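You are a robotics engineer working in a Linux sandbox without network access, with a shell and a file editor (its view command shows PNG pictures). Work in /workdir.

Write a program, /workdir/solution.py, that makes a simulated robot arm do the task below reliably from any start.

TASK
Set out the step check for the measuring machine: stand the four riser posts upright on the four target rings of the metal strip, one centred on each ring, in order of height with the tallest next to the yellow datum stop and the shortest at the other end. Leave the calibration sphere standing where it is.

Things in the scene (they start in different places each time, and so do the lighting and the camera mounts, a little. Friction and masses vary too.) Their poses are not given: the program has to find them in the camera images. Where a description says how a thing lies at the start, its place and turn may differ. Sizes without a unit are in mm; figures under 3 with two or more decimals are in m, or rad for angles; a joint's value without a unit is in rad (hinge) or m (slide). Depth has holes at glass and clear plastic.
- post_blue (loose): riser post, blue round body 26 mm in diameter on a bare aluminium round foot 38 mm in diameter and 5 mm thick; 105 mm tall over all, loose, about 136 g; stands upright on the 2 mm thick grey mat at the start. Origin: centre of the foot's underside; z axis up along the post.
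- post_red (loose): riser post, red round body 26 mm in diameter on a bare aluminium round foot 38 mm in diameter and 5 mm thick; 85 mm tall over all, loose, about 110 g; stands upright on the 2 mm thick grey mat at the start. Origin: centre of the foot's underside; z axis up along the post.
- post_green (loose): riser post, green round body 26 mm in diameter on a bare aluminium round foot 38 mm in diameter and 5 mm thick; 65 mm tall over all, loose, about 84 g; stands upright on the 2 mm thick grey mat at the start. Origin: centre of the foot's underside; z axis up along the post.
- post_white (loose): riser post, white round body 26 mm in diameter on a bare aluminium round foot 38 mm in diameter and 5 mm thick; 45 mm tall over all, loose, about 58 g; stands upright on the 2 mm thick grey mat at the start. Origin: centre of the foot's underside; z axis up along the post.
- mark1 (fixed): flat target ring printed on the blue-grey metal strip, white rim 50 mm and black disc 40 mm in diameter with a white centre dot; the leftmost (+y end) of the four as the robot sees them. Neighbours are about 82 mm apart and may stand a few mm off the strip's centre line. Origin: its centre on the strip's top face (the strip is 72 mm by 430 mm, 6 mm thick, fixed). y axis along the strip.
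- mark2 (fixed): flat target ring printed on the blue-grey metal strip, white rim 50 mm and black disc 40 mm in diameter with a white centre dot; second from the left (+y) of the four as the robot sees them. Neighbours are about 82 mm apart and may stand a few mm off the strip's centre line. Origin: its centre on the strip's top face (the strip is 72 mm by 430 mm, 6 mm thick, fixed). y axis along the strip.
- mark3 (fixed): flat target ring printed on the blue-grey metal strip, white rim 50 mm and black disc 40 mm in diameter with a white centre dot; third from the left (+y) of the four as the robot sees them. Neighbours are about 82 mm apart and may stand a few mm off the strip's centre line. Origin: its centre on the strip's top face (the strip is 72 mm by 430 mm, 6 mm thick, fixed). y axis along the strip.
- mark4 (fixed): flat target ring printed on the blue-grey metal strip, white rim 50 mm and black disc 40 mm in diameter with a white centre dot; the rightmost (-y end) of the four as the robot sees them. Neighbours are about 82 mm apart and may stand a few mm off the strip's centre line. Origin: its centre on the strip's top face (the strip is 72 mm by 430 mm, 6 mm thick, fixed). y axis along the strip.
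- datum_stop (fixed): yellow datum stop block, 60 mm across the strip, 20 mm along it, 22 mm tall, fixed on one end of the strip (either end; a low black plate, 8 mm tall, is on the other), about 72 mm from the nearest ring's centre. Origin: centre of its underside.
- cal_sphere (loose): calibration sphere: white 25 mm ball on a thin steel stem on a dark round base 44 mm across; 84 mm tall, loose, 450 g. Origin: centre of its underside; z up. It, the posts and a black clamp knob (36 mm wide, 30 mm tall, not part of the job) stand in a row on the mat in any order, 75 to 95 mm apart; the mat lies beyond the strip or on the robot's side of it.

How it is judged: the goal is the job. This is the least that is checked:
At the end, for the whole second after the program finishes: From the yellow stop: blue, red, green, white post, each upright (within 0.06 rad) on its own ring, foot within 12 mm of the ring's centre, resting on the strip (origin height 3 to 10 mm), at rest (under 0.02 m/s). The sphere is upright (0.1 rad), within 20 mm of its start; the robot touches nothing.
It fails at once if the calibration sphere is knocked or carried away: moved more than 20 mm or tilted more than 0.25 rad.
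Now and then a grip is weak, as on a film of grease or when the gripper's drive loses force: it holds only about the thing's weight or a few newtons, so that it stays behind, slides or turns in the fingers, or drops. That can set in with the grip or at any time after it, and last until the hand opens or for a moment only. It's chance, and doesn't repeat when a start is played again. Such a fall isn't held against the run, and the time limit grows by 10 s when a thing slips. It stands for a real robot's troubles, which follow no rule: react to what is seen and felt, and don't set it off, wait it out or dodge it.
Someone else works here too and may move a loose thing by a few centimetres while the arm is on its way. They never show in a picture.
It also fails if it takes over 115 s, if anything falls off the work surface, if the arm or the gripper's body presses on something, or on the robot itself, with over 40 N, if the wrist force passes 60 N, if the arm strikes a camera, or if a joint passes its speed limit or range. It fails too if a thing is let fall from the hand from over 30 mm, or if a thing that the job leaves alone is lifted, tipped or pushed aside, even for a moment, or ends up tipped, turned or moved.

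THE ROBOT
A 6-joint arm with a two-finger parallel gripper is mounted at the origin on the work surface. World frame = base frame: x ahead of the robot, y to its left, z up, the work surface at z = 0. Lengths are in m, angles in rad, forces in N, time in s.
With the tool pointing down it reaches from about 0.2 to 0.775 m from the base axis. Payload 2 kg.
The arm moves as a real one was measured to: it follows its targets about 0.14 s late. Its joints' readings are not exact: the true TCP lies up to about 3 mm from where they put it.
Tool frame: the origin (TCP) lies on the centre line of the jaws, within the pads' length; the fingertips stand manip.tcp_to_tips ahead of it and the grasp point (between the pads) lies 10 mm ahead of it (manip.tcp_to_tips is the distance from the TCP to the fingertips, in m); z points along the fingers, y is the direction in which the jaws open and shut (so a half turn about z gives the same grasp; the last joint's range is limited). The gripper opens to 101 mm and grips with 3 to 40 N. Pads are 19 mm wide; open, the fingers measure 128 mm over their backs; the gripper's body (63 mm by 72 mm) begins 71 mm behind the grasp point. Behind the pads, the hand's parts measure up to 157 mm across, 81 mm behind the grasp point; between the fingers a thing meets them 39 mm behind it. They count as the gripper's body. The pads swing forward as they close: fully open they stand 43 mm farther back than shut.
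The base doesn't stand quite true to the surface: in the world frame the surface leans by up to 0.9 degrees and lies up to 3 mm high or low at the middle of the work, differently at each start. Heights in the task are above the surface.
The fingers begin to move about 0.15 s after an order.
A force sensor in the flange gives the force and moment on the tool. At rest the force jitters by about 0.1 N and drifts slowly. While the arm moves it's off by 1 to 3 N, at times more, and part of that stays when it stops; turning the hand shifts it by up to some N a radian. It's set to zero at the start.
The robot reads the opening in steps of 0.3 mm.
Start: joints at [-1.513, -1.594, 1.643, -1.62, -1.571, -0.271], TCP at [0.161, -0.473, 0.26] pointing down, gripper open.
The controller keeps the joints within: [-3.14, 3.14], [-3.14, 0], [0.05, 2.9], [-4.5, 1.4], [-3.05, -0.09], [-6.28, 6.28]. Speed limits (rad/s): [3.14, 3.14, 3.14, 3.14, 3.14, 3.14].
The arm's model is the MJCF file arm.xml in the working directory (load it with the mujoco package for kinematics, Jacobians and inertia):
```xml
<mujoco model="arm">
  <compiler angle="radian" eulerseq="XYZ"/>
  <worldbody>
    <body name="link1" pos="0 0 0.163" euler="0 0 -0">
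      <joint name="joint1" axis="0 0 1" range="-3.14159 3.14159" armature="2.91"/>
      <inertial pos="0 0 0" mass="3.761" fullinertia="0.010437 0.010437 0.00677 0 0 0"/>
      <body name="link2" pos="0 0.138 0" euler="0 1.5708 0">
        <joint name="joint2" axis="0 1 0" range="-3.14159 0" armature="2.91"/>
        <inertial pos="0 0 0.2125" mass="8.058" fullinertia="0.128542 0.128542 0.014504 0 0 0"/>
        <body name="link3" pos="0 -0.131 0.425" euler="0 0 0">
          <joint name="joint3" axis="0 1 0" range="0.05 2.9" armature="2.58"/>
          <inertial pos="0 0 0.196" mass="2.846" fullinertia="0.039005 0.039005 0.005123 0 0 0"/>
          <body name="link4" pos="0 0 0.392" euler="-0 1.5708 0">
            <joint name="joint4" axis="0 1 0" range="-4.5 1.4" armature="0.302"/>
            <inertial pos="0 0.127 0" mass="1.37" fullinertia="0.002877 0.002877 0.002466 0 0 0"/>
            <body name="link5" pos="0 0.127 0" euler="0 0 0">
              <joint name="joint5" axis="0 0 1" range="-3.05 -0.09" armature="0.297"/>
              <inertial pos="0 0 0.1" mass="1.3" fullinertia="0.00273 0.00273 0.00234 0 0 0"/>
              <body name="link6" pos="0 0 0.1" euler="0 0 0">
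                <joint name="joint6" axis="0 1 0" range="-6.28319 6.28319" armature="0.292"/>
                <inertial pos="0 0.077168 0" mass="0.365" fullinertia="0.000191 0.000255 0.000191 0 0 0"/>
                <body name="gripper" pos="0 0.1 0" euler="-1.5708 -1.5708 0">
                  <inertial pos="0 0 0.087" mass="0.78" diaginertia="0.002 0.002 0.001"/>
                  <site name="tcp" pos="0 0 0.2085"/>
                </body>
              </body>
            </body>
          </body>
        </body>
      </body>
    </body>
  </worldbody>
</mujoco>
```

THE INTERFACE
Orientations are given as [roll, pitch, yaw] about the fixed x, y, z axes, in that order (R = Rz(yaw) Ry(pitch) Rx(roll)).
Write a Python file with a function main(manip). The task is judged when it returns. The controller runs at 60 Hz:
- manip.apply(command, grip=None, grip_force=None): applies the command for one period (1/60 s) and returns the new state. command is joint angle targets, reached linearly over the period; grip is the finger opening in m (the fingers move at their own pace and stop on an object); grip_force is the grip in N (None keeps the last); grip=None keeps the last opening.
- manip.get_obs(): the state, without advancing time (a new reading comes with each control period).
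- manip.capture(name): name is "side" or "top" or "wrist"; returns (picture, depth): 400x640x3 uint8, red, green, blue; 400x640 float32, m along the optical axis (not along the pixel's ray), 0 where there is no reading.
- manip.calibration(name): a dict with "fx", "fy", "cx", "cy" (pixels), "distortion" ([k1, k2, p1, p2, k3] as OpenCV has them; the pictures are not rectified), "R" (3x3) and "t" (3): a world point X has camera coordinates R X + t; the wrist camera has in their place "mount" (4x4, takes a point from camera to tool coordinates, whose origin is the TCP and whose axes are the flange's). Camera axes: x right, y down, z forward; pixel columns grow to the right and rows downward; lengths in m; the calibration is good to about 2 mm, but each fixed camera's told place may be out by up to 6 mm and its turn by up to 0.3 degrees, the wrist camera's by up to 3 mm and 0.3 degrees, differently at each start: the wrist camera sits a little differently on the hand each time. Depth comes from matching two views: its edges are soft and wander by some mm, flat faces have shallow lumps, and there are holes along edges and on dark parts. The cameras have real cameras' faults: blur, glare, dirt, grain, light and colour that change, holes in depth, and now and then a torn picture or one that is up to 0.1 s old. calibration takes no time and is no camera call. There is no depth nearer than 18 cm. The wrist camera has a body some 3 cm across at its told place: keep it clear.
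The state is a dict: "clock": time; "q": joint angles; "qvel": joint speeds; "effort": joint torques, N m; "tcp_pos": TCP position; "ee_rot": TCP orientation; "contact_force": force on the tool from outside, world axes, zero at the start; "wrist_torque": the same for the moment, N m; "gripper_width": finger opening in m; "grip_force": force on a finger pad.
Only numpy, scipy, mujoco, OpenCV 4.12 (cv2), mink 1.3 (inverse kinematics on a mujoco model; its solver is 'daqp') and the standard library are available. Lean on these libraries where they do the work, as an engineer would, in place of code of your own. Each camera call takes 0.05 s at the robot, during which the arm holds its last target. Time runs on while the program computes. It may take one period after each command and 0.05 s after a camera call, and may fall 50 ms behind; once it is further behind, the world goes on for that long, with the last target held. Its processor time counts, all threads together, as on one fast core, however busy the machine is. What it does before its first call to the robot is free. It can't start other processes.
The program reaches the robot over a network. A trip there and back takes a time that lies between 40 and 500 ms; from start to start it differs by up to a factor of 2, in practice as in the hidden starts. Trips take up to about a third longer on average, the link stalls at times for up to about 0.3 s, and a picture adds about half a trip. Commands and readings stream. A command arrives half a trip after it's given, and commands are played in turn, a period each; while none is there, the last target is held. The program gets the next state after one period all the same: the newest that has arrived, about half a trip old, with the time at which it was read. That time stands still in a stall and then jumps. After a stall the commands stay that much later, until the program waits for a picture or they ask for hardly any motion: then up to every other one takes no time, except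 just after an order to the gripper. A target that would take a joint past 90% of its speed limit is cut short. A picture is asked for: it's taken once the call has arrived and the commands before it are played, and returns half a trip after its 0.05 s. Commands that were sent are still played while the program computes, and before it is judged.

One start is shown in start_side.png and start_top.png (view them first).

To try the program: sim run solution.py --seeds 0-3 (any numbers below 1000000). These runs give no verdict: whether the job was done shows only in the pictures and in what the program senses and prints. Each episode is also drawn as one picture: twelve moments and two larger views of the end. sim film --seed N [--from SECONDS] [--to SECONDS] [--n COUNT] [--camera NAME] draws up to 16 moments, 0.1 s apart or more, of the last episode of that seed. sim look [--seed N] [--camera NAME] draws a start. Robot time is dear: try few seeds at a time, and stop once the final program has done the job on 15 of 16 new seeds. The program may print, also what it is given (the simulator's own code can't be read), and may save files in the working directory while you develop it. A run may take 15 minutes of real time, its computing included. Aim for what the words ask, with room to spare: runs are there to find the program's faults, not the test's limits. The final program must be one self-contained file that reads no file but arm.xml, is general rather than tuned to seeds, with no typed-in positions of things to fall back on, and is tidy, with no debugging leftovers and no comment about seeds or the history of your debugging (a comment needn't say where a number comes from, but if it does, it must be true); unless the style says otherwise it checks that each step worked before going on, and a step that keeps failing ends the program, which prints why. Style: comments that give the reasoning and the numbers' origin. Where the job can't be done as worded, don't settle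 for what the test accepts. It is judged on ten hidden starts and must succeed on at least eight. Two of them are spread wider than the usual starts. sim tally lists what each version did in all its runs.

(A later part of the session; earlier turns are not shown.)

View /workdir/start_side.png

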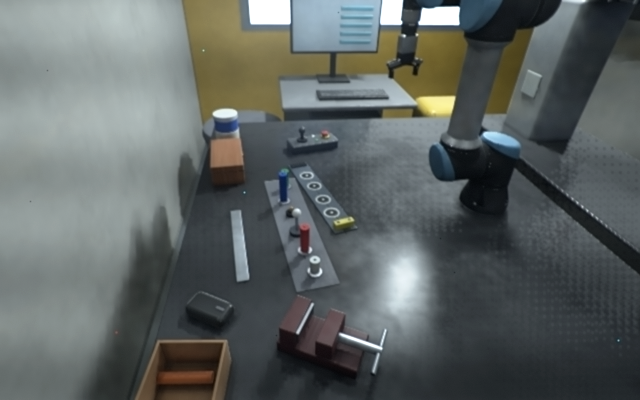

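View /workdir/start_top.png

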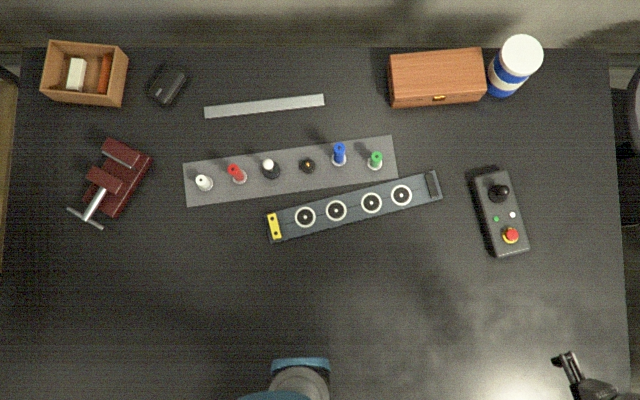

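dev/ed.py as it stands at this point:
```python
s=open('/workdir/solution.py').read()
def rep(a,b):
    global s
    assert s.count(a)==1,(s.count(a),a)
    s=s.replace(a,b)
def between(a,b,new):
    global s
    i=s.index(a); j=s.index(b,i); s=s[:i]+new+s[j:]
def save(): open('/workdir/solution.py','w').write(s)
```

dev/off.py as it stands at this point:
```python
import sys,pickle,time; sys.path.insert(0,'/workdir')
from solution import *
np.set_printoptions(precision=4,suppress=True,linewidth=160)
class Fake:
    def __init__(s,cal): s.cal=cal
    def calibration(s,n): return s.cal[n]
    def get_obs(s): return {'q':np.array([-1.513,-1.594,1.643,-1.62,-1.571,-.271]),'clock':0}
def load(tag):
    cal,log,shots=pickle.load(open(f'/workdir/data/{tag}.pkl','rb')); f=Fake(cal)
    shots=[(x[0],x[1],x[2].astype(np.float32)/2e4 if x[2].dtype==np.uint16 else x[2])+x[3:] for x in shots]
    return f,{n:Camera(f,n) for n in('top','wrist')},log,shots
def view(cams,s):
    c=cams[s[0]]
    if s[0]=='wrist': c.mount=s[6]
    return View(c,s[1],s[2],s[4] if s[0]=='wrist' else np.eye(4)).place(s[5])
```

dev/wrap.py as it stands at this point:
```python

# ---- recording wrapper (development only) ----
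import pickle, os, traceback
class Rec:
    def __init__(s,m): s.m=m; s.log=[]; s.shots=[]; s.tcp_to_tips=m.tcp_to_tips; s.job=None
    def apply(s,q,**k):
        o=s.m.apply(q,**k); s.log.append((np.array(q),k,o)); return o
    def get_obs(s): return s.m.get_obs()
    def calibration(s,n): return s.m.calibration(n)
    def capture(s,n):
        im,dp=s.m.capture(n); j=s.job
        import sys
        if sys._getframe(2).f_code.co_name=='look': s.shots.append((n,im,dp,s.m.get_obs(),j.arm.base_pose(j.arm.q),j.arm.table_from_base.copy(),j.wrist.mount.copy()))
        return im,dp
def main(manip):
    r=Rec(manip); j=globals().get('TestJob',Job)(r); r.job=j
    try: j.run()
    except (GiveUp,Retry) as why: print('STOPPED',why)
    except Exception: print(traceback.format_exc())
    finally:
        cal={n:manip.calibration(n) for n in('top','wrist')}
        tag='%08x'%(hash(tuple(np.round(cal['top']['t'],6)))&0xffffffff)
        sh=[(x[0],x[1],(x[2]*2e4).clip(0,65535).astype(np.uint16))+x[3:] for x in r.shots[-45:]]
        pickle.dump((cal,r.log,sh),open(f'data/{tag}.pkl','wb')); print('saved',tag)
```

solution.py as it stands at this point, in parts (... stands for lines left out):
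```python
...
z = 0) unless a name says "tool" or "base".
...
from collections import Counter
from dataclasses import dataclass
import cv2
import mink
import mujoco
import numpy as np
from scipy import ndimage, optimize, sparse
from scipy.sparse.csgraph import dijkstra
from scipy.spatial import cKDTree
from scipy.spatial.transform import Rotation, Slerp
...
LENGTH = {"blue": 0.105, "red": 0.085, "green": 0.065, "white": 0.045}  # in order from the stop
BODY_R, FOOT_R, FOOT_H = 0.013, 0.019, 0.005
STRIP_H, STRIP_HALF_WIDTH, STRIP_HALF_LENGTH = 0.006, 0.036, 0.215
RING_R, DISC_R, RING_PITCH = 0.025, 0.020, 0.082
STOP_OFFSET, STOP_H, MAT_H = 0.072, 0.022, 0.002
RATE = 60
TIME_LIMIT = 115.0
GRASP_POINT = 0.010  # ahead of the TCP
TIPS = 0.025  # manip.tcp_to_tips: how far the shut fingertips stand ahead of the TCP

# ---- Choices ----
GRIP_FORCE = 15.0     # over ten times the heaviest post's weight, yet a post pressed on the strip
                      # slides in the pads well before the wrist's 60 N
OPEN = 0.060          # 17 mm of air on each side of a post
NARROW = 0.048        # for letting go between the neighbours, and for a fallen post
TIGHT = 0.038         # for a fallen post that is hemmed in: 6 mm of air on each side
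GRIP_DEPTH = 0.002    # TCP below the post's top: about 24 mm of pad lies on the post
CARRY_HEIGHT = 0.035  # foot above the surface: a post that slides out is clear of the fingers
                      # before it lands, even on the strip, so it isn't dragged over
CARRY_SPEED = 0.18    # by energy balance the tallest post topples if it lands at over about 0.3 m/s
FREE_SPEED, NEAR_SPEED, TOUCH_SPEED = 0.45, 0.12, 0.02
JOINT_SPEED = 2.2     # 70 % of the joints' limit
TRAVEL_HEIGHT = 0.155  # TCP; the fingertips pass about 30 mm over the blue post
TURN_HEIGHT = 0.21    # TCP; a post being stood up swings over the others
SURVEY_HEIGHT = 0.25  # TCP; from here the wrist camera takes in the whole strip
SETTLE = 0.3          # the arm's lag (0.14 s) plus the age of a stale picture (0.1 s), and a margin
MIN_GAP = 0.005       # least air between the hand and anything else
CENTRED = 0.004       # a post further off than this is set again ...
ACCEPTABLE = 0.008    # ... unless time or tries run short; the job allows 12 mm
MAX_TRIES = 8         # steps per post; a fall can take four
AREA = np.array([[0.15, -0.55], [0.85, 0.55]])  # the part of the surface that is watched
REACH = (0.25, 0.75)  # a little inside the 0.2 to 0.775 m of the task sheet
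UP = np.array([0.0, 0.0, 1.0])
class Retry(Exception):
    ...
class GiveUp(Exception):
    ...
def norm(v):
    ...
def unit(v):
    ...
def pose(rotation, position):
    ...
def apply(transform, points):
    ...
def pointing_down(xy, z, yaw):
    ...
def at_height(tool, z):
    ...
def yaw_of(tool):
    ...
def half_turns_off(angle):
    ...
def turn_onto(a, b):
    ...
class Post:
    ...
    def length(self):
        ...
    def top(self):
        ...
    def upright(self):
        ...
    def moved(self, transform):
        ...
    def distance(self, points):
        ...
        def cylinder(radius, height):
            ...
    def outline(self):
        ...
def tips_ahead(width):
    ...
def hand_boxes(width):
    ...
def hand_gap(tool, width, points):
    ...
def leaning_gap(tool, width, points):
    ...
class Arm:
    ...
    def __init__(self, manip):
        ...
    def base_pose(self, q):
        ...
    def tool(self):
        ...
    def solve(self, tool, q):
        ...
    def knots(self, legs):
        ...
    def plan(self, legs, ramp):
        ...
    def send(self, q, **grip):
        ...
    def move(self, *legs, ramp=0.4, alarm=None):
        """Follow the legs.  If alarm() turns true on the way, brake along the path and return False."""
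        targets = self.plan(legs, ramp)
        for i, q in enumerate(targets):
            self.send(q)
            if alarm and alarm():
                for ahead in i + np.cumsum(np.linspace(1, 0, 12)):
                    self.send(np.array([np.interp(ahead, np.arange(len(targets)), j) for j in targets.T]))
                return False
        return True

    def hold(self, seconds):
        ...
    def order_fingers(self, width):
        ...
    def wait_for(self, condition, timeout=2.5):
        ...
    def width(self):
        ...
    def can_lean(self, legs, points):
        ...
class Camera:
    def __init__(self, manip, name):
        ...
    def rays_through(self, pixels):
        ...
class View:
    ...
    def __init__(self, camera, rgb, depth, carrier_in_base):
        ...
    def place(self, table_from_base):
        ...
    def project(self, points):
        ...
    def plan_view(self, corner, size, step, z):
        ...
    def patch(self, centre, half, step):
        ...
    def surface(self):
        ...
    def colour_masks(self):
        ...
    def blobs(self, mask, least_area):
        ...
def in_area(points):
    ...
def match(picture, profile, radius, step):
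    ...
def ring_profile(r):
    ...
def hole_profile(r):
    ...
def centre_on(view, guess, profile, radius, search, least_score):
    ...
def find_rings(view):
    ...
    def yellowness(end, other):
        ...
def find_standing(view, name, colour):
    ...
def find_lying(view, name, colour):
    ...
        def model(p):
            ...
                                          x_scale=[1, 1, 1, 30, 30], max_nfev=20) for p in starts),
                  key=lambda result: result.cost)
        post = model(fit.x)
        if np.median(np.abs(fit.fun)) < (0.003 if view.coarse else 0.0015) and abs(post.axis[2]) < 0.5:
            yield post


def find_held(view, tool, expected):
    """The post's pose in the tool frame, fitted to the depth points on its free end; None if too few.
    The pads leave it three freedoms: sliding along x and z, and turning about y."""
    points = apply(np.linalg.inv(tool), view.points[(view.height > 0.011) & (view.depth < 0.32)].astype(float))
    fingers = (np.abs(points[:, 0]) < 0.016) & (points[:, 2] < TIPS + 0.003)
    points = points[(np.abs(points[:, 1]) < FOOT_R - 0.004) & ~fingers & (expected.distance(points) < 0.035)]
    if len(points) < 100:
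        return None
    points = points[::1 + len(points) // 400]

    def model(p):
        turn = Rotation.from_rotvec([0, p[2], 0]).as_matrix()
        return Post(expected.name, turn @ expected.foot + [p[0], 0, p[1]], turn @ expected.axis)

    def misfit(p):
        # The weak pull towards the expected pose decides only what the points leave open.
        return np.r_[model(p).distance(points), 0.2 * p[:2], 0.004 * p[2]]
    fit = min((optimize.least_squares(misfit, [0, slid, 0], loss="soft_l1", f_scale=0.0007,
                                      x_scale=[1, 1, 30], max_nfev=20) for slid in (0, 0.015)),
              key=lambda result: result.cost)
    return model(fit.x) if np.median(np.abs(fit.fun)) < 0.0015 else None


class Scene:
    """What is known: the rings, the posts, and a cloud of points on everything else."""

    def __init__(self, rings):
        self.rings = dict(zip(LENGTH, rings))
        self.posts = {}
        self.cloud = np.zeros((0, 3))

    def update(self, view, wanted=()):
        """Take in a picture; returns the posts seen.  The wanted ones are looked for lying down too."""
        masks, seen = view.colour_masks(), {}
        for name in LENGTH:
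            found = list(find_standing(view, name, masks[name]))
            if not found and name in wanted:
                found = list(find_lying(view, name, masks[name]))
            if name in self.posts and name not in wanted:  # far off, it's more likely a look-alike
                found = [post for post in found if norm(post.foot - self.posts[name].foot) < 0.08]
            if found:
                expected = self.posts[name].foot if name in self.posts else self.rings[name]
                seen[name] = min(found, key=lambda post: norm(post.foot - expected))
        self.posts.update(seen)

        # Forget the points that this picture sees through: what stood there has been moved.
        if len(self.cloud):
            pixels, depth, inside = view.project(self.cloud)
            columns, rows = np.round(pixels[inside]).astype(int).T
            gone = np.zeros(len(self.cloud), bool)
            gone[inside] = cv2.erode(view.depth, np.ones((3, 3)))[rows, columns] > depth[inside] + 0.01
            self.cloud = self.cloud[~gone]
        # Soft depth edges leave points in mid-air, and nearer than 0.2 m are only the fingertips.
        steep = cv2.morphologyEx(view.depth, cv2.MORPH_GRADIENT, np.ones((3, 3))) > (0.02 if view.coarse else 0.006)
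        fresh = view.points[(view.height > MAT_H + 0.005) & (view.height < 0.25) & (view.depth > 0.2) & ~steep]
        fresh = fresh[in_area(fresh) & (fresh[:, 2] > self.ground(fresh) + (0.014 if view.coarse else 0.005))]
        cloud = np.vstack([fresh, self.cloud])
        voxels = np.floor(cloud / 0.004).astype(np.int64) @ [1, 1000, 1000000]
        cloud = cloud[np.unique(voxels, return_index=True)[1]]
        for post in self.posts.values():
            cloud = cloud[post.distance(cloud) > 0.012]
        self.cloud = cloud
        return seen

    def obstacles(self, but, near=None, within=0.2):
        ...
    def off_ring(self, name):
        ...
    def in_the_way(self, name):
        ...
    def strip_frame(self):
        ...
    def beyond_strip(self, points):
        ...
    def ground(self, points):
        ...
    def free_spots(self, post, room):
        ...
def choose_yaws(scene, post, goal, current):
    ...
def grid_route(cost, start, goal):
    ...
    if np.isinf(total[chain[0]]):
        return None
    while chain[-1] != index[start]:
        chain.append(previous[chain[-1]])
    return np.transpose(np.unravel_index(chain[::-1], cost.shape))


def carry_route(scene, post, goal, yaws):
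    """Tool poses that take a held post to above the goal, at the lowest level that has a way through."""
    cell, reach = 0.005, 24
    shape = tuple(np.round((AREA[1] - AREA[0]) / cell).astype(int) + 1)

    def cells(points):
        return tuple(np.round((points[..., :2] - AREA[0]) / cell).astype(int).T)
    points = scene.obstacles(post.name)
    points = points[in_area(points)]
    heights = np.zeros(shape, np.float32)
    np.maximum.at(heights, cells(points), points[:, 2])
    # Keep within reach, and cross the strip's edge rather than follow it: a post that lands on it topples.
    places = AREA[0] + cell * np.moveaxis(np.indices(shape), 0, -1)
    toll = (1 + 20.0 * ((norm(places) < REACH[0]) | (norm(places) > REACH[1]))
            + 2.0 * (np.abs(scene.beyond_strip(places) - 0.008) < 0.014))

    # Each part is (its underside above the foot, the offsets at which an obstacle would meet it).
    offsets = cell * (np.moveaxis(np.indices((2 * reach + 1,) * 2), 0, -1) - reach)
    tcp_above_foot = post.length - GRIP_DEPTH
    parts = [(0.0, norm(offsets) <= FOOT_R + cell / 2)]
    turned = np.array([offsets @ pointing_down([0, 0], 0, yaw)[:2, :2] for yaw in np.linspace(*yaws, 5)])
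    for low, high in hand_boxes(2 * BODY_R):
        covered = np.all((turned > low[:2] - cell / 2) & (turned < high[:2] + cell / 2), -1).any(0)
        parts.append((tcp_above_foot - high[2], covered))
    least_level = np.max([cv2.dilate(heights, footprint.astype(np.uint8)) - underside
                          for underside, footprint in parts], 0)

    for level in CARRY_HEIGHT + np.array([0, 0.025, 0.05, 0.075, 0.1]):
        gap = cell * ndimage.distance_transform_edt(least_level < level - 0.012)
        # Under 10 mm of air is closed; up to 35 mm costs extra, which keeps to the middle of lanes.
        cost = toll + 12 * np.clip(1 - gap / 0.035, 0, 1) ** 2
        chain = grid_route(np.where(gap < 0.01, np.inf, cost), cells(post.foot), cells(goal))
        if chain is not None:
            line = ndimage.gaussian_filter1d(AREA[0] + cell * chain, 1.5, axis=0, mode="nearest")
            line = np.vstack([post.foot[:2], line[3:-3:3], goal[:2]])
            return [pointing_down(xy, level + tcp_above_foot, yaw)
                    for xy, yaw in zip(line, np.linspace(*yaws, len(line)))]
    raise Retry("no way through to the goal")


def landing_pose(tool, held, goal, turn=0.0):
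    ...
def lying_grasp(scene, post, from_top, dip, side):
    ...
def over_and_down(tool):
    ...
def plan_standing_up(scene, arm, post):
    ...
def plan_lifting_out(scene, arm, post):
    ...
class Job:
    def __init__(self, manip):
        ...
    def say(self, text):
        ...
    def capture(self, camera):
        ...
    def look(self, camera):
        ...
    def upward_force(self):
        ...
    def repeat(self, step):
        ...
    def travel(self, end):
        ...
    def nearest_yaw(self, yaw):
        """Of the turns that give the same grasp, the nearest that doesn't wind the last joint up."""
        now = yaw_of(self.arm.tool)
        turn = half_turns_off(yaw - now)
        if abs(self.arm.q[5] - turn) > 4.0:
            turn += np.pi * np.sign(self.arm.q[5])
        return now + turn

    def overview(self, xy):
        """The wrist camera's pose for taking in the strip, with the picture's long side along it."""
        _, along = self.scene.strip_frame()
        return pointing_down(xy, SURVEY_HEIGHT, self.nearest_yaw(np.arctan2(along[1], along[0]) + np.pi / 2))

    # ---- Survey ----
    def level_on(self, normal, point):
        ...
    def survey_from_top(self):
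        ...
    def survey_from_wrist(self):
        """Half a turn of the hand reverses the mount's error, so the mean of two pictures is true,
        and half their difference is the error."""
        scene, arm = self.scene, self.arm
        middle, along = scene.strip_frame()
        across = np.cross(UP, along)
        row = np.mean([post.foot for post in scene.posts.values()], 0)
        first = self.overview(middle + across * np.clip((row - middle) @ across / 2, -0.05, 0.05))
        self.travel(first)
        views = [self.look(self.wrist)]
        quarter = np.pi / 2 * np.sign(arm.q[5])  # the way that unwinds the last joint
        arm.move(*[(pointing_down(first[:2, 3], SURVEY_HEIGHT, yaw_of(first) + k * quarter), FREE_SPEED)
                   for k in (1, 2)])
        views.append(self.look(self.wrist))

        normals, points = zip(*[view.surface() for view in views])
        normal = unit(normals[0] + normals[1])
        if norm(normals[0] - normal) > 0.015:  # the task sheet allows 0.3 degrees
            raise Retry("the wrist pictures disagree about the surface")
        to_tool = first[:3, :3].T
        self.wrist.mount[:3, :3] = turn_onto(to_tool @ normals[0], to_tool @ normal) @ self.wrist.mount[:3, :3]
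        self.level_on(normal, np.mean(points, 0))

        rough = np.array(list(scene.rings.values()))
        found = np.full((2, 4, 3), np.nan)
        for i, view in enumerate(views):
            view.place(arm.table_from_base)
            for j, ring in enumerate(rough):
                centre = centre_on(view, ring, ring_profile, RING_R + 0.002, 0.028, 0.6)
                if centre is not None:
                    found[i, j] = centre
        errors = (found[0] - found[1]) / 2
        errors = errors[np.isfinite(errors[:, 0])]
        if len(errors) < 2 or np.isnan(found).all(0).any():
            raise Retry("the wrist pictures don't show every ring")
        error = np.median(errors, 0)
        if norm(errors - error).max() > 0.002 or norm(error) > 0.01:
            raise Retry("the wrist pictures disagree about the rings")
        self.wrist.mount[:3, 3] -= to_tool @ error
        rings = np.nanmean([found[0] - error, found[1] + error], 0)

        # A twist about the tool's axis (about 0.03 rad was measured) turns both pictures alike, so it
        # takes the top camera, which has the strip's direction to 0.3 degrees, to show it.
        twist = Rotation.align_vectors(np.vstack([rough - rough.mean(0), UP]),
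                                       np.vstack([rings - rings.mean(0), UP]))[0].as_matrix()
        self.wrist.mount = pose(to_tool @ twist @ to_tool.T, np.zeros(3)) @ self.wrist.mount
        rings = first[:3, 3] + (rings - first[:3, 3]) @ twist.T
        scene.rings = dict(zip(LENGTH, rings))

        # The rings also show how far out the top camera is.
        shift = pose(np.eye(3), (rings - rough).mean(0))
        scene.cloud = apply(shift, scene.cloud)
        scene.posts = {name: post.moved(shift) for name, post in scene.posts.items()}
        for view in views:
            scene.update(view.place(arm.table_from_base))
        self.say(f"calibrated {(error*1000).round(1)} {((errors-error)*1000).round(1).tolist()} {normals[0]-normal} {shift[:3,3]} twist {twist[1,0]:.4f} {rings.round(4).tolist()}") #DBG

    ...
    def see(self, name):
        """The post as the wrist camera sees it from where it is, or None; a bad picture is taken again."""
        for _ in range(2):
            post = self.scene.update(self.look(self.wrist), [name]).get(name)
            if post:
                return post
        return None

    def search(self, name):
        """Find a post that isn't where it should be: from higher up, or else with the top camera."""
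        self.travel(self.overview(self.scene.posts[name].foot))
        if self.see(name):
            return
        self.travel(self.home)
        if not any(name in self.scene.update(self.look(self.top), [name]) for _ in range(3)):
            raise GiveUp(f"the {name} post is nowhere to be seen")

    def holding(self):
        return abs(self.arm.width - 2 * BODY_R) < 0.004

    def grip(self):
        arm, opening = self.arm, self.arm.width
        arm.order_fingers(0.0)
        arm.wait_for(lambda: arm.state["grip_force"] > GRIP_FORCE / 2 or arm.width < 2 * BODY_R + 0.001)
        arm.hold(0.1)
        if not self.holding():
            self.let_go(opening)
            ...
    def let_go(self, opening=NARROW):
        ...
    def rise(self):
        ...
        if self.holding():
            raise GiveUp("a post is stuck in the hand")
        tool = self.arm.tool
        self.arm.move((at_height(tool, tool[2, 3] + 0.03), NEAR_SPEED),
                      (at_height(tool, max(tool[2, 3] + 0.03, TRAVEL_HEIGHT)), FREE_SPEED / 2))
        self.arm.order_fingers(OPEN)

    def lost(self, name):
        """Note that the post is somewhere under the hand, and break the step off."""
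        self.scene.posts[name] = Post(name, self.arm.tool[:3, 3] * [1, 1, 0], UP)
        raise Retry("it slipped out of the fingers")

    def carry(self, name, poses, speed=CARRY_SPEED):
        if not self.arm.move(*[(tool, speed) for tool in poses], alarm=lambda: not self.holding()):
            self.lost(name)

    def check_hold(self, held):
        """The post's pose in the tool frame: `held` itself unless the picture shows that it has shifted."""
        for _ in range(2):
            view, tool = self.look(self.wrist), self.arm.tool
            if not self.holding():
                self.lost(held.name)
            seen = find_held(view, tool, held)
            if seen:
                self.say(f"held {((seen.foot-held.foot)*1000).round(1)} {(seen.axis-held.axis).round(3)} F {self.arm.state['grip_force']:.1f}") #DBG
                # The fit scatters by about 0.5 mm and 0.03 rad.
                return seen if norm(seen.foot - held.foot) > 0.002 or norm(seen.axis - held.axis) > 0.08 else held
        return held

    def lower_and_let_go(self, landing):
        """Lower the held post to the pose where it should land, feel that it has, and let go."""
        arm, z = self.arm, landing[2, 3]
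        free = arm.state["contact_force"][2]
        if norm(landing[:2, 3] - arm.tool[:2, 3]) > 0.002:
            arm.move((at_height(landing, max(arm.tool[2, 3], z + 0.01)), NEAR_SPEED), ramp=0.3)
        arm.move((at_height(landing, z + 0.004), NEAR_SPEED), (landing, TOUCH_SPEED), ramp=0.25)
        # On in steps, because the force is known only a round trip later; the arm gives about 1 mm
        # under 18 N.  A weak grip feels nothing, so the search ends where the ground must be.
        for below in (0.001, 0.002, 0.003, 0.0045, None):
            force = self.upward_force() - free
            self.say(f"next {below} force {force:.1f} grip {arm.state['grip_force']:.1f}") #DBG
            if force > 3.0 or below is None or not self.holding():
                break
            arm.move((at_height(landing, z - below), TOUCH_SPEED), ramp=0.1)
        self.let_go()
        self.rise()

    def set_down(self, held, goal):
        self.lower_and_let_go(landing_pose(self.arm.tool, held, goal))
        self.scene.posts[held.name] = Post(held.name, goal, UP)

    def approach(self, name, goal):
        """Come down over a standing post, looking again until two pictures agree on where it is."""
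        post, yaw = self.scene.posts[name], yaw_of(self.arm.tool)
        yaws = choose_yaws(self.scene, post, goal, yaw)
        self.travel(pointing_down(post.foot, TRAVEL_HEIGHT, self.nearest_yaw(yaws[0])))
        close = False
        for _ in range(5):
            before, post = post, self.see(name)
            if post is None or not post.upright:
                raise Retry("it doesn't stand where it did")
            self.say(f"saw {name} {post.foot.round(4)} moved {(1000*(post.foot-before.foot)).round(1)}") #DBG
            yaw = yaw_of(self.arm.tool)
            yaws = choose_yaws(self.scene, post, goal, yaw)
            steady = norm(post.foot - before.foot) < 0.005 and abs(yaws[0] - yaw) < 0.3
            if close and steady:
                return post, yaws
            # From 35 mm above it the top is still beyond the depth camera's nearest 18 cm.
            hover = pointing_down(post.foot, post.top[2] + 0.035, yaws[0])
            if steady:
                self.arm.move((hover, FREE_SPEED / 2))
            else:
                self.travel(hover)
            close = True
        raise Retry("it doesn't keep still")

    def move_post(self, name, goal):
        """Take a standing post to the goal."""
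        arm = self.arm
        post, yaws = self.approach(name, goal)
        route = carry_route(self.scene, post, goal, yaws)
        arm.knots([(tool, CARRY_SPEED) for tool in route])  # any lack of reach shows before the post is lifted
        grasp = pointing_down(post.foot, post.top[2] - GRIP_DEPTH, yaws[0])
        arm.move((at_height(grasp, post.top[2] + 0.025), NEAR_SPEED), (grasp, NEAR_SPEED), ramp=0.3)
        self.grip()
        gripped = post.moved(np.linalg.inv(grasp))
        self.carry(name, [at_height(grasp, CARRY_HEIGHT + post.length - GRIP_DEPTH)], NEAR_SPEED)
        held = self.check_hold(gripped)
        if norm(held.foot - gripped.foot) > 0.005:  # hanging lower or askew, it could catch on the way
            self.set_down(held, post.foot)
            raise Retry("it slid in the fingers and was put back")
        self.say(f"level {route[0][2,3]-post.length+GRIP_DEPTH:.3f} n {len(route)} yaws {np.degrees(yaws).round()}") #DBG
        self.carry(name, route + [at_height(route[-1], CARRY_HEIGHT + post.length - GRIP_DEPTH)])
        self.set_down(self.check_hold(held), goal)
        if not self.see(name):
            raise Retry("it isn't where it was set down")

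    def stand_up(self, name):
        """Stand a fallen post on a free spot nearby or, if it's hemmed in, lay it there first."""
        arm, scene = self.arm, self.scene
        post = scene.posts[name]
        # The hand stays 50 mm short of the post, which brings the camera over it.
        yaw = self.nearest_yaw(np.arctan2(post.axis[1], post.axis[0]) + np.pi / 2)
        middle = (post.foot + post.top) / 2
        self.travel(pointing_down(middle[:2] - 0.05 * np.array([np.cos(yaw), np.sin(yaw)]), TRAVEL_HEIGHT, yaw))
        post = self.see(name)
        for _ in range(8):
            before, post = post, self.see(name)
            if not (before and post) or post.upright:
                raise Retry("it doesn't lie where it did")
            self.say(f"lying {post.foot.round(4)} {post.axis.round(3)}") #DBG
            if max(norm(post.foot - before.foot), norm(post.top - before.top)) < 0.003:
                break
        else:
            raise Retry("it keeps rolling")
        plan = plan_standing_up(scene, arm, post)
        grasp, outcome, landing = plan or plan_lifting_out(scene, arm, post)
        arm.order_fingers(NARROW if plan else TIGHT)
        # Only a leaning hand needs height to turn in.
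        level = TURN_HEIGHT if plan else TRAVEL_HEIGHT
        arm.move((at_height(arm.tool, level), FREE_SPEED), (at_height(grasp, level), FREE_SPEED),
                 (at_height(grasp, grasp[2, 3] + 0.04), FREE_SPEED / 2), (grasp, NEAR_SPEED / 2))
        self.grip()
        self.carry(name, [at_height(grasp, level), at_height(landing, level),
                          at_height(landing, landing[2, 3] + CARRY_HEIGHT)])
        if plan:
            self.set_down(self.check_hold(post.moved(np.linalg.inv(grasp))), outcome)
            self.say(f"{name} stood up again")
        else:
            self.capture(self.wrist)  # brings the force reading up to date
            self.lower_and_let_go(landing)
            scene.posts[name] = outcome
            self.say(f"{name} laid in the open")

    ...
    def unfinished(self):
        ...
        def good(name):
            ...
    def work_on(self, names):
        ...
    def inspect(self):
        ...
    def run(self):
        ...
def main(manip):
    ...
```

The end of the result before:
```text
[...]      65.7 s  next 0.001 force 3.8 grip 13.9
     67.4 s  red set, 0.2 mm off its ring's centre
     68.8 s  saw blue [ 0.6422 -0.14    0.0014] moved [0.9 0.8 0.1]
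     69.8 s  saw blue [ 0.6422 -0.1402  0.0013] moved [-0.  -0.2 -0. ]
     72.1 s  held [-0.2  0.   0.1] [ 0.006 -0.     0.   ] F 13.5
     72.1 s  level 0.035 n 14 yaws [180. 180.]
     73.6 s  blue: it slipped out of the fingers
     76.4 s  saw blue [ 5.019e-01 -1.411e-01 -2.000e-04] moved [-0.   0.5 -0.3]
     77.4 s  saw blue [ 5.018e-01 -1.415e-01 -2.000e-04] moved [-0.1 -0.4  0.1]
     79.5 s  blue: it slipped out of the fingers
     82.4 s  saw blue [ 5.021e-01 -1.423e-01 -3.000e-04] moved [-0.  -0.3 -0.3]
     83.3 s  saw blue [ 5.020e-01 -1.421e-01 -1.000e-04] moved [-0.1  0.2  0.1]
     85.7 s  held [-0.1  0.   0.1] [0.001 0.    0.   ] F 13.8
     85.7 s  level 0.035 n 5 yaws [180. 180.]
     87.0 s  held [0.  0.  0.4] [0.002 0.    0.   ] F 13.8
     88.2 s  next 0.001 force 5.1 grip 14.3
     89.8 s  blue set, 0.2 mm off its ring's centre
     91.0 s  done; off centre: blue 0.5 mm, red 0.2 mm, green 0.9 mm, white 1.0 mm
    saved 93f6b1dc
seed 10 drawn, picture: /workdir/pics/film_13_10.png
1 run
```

```bash
cd /workdir; python3 - <<'EOF'
import sys; sys.path.insert(0,'dev')
from ed import *
rep("GRIP_FORCE = 15.0     # over ten times the heaviest post's weight, yet a post pressed on the strip\n                      # slides in the pads well before the wrist's 60 N",
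    "GRIP_FORCE = 10.0     # seven times the heaviest post's weight; a post pressed on the strip was measured\n                      # to slide in the pads at under three times the grip, well below the wrist's 60 N")
between("def find_held","class Scene:",'''def find_held(view, tool, expected):
    """The post's pose in the tool frame, or None if it can't be made out.  The pads leave it three freedoms:
    sliding along x and z, and turning about y.  The depth points on its free end give the line it lies on;
    how far along that line it has slid shows best in the hole in its top, where that is in sight."""
    from_table = np.linalg.inv(tool)
    points = apply(from_table, view.points[(view.height > 0.011) & (view.depth < 0.32)].astype(float))
    fingers = (np.abs(points[:, 0]) < 0.016) & (points[:, 2] < TIPS + 0.003)
    points = points[(np.abs(points[:, 1]) < FOOT_R - 0.004) & ~fingers & (expected.distance(points) < 0.035)]
    if len(points) < 100:
        return None
    points = points[::1 + len(points) // 400]
    eye = view.pose[:3, 3]
    hole = None
    if tool[2, 2] < -0.9:
        hole = centre_on(view, apply(tool, expected.top), hole_profile, 0.008, 0.014, 0.7)

    def model(p):
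        turn = Rotation.from_rotvec([0, p[2], 0]).as_matrix()
        return Post(expected.name, turn @ expected.foot + [p[0], 0, p[1]], turn @ expected.axis)

    def misfit(p):
        post = model(p)
        off_ray = 0 if hole is None else np.cross(apply(tool, post.top) - eye, unit(hole - eye)) @ tool[:3, 1]
        # The hole counts as a third of the points.  The weak pull towards the expected pose
        # decides only what the picture leaves open.
        return np.r_[post.distance(points), np.full(len(points) // 3, off_ray), 0.2 * p[:2], 0.004 * p[2]]
    fit = min((optimize.least_squares(misfit, [0, slid, 0], loss="soft_l1", f_scale=0.0007,
                                      x_scale=[1, 1, 30], max_nfev=25) for slid in (0, 0.012)),
              key=lambda result: result.cost)
    return model(fit.x) if np.median(np.abs(fit.fun[:len(points)])) < 0.0015 else None


''')
between("    def update(self, view","        # Forget the points",'''    def locate(self, view, names, wanted):
        """Note and return those of the named posts that the picture shows.  The wanted one is
        looked for everywhere and lying down too."""
        masks, seen = view.colour_masks(), {}
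        for name in names:
            found = list(find_standing(view, name, masks[name]))
            expected = self.posts[name].foot if name in self.posts else self.rings[name]
            if name == wanted:
                found += find_lying(view, name, masks[name])
            elif name in self.posts:  # far off, it's more likely a look-alike
                found = [post for post in found if norm(post.foot - expected) < 0.08]
            if found:
                seen[name] = min(found, key=lambda post: norm(post.foot - expected) + 0.05 * (not post.upright))
        self.posts.update(seen)
        return seen

    def update(self, view, wanted=None):
        """Take in all that a picture shows; returns the posts seen."""
        seen = self.locate(view, LENGTH, wanted)

''')
rep("self.scene.update(self.look(self.wrist), [name]).get(name)","self.scene.update(self.look(self.wrist), name).get(name)")
between("    def search(self","    def holding",'''    def search(self, name):
        """Find a post that isn't where it should be: from higher up, or else with the top camera."""
        above = self.overview(self.scene.posts[name].foot)
        self.travel(above)
        if self.see(name):
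            return
        self.half_turn()  # the fingers hide one side
        if self.see(name):
            return
        self.travel(self.home)
        if not any(self.scene.locate(self.look(self.top), [name], name) for _ in range(3)):
            raise GiveUp(f"the {name} post is nowhere to be seen")

''')
rep('''        quarter = np.pi / 2 * np.sign(arm.q[5])  # the way that unwinds the last joint
        arm.move(*[(pointing_down(first[:2, 3], SURVEY_HEIGHT, yaw_of(first) + k * quarter), FREE_SPEED)
                   for k in (1, 2)])
''','''        self.half_turn()
''')
rep('''    def overview(self''','''    def half_turn(self):
        """Turn the hand about its axis, the way that unwinds the last joint."""
        tool, quarter = self.arm.tool, np.copysign(np.pi / 2, self.arm.q[5])
        self.arm.move(*[(pointing_down(tool[:2, 3], tool[2, 3], yaw_of(tool) + k * quarter), FREE_SPEED)
                        for k in (1, 2)])

    def overview(self''')
rep("""        above = self.overview(self.scene.posts[name].foot)
        self.travel(above)
""","""        self.travel(self.overview(self.scene.posts[name].foot))
""")
rep('''        scene.cloud = apply(shift, scene.cloud)
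''','''        self.top.mount = np.linalg.inv(arm.table_from_base) @ shift @ rough_frame @ self.top.mount
        scene.cloud = apply(shift, scene.cloud)
''')
rep("        self.level_on(normal, np.mean(points, 0))\n","        rough_frame = arm.table_from_base\n        self.level_on(normal, np.mean(points, 0))\n")
between("    def lost(self","    def check_hold",'''    def lost(self, name, reading):
        """Note that the post is somewhere under where the hand was at this reading, and break the step off."""
        place = apply(self.arm.table_from_base, reading["tcp_pos"])
        self.scene.posts[name] = Post(name, place * [1, 1, 0], UP)
        raise Retry("it slipped out of the fingers")

    def carry(self, name, poses, speed=CARRY_SPEED):
        reading = self.arm.move(*[(tool, speed) for tool in poses], alarm=lambda: not self.holding())
        if reading:
            self.lost(name, reading)

''')
rep("self.lost(held.name)","self.lost(held.name, self.arm.state)")
between('''        """Follow the legs.''',"    def hold(",'''        """Follow the legs.  If alarm() turns true on the way, brake along the path and return the
        reading that set it off."""
        targets = self.plan(legs, ramp)
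        for i, q in enumerate(targets):
            self.send(q)
            if alarm and alarm():
                reading = self.state
                for ahead in i + np.cumsum(np.linspace(1, 0, 12)):
                    self.send(np.array([np.interp(ahead, np.arange(len(targets)), j) for j in targets.T]))
                return reading
        return None

''')
rep('''def carry_route(scene, post, goal, yaws):
    """Tool poses that take a held post to above the goal, at the lowest level that has a way through."""''','''def carry_route(scene, held, start, goal, yaws):
    """Tool poses that take a held post from above the start to above the goal, at the lowest level
    that has a way through."""''')
rep("""    points = scene.obstacles(post.name)
    points = points[in_area""","""    points = scene.obstacles(held.name)
    points = points[in_area""")
rep("""    tcp_above_foot = post.length - GRIP_DEPTH
    parts = [(0.0, norm(offsets) <= FOOT_R + cell / 2)]
    turned = np.array([offsets @ pointing_down([0, 0], 0, yaw)[:2, :2] for yaw in np.linspace(*yaws, 5)])
""","""    turned = np.array([offsets @ pointing_down([0, 0], 0, yaw)[:2, :2] for yaw in np.linspace(*yaws, 5)])
    tcp_above_foot = held.foot[2] + FOOT_R * abs(held.axis[0])
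    parts = [(0.0, (norm(turned - held.foot[:2]) <= FOOT_R + cell / 2).any(0))]
""")
rep("cells(post.foot), cells(goal))","cells(start), cells(goal))")
rep("""[post.foot[:2], line[3:-3:3], goal[:2]])
            return [pointing_down(xy, level + tcp_above_foot, yaw)
                    for xy, yaw in zip(line, np.linspace(*yaws, len(line)))]""","""[start[:2], line[3:-3:3], goal[:2]])
            route = [pointing_down(xy, level + tcp_above_foot, yaw)
                     for xy, yaw in zip(line, np.linspace(*yaws, len(line)))]
            return route + [at_height(route[-1], CARRY_HEIGHT + tcp_above_foot)]""")
between("        route = carry_route(self.scene, post, goal, yaws)\n","        self.set_down(self.check_hold(held), goal)",'''        if norm(post.foot - goal) < CENTRED:
            return
        grasp = pointing_down(post.foot, post.top[2] - GRIP_DEPTH, yaws[0])
        gripped = post.moved(np.linalg.inv(grasp))
        route = carry_route(self.scene, gripped, post.foot, goal, yaws)
        arm.knots([(tool, CARRY_SPEED) for tool in route])  # any lack of reach shows before the post is lifted
        arm.move((at_height(grasp, post.top[2] + 0.025), NEAR_SPEED), (grasp, NEAR_SPEED), ramp=0.3)
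        self.grip()
        self.carry(name, [at_height(grasp, CARRY_HEIGHT + gripped.foot[2])], NEAR_SPEED)
        held = self.check_hold(gripped)
        try:
            if held.top[2] - gripped.top[2] > 0.008:  # a third of the pads' hold is gone already
                raise Retry("it slid in the fingers")
            if held is not gripped:
                route = carry_route(self.scene, held, post.foot, goal, yaws)
        except Retry:
            self.set_down(held, post.foot)
            raise
        self.say(f"level {route[0][2,3]-post.length+GRIP_DEPTH:.3f} n {len(route)} yaws {np.degrees(yaws).round()}") #DBG
        self.carry(name, route)
''')
between("    def lower_and_let_go","    def approach",'''    def lower_and_let_go(self, landing, slack=0.0):
        """Lower the held post to the pose where it should land, feel that it has, and let go.
        `slack` is how much higher in the hand it could be than was thought."""
        arm, z = self.arm, landing[2, 3]
        free = arm.state["contact_force"][2]
        arm.move((at_height(landing, arm.tool[2, 3]), NEAR_SPEED), (at_height(landing, z + 0.004), NEAR_SPEED),
                 (landing, TOUCH_SPEED), ramp=0.25)
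        # On in steps, because the force is known only a round trip later; the arm gives about 1 mm
        # under 18 N.  A weak grip feels nothing, so the search ends where the ground must be.
        for below in [0.001, 0.002, 0.003, *np.arange(0.0045, 0.005 + slack, 0.004)]:
            force = self.upward_force() - free
            self.say(f"next {below} force {force:.1f} grip {arm.state['grip_force']:.1f}") #DBG
            if force > 3.0 or not self.holding():
                break
            arm.move((at_height(landing, z - below), TOUCH_SPEED), ramp=0.1)
        self.let_go()
        self.rise()

    def set_down(self, gripped, held, goal):
        """Stand the post on the goal; it was gripped in one pose and was last seen held in the other."""
        self.lower_and_let_go(landing_pose(self.arm.tool, held, goal), max(0, held.top[2] - gripped.top[2]))
        self.scene.posts[held.name] = Post(held.name, goal, UP)

''')
rep("self.set_down(held, post.foot)","self.set_down(gripped, held, post.foot)")
rep("self.set_down(self.check_hold(held), goal)","self.set_down(gripped, self.check_hold(held), goal)")
rep("            self.set_down(self.check_hold(post.moved(np.linalg.inv(grasp))), outcome)","            gripped = post.moved(np.linalg.inv(grasp))\n            self.set_down(gripped, self.check_hold(gripped), outcome)")
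save()
w=open('dev/wrap.py').read()
w=w.replace("s.log.append((np.array(q),k,o)); return o","s.log.append((np.array(q),k,o))\n        if o['clock']>113: raise GiveUp('recorder: time')\n        return o")
open('dev/wrap.py','w').write(w)
EOF
cat > dev/t3.py <<'EOF'
from off import *
import glob
for p in sorted(glob.glob('data/*.pkl')):
    tag=p[5:-4]
    if tag not in ('93f6b1dc','7ba23a6c','76749e34'): continue
    f,cams,log,shots=load(tag)
    for i,s in enumerate(shots):
        if s[0]!='wrist' or abs(s[3]['gripper_width']-.026)>.003: continue
        v=view(cams,s); tool=s[5]@s[4]; n=min(LENGTH,key=lambda n:abs(tool[2,3]-.033-LENGTH[n]))
        e=Post(n,np.array([0,0,LENGTH[n]-GRIP_DEPTH]),-UP); h=find_held(v,tool,e)
        print(tag,round(s[3]['clock'],1),n,h and ((h.foot-e.foot)*1000,h.axis[0].round(3),(h.top-e.top)*1000))
EOF
python3 dev/t3.py
```

```text
76749e34 9.7 white (array([-0.0968,  0.    , -0.0013]), np.float64(0.01), array([0.3408, 0.    , 0.0009]))
76749e34 11.2 white (array([0.359 , 0.    , 0.4105]), np.float64(-0.013), array([-0.2125,  0.    ,  0.4141]))
7ba23a6c 9.8 white (array([-0.0117,  0.    , -0.0314]), np.float64(0.009), array([ 0.4136,  0.    , -0.0294]))
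7ba23a6c 12.0 white (array([0.2802, 0.    , 0.0931]), np.float64(0.002), array([0.3563, 0.    , 0.0931]))
7ba23a6c 23.0 green (array([0.0829, 0.    , 0.5285]), np.float64(-0.001), array([0.0388, 0.    , 0.5285]))
7ba23a6c 25.0 green (array([-0.0553,  0.    ,  0.3701]), np.float64(0.007), array([0.417 , 0.    , 0.3718]))
7ba23a6c 35.7 red (array([-0.0268,  0.    ,  0.2705]), np.float64(0.002), array([0.1634, 0.    , 0.2707]))
7ba23a6c 38.0 red (array([0.0775, 0.    , 0.1518]), np.float64(-0.003), array([-0.1698,  0.    ,  0.1522]))
7ba23a6c 48.9 blue (array([0.0658, 0.    , 0.4159]), np.float64(0.001), array([0.1376, 0.    , 0.4159]))
7ba23a6c 51.8 blue (array([-0.0775,  0.    ,  0.273 ]), np.float64(0.003), array([0.2072, 0.    , 0.2734]))
93f6b1dc 9.9 white (array([-0.1461,  0.    ,  0.1937]), np.float64(0.001), array([-0.1153,  0.    ,  0.1937]))
93f6b1dc 18.7 white (array([0.129 , 0.    , 0.1931]), np.float64(0.006), array([0.3874, 0.    , 0.1938]))
93f6b1dc 20.1 white (array([0.1923, 0.    , 0.2207]), np.float64(0.004), array([0.3647, 0.    , 0.221 ]))
93f6b1dc 29.7 green (array([-15.6915,   0.    ,  -0.7173]), np.float64(0.276), array([2.2308, 0.    , 1.8023]))
93f6b1dc 44.8 green (array([0.2238, 0.    , 0.6701]), np.float64(-0.011), array([-0.5053,  0.    ,  0.6742]))
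93f6b1dc 47.0 green (array([-0.0261,  0.    ,  0.5135]), np.float64(-0.003), array([-0.2527,  0.    ,  0.5139]))
93f6b1dc 55.0 red (array([0.2737, 0.    , 0.2839]), np.float64(-0.005), array([-0.1646,  0.    ,  0.2851]))
93f6b1dc 63.2 red (array([0.0152, 0.    , 0.2031]), np.float64(0.003), array([0.2951, 0.    , 0.2036]))
93f6b1dc 64.6 red (array([-0.0739,  0.    ,  0.0737]), np.float64(0.005), array([0.3827, 0.    , 0.075 ]))
93f6b1dc 72.1 blue (array([-0.1984,  0.    ,  0.0465]), np.float64(0.006), array([0.4657, 0.    , 0.0486]))
93f6b1dc 85.7 blue (array([-0.187 ,  0.    ,  0.1811]), np.float64(0.005), array([0.3343, 0.    , 0.1824]))
93f6b1dc 87.0 blue (array([-0.0227,  0.    ,  0.3338]), np.float64(0.003), array([0.2816, 0.    , 0.3343]))
```

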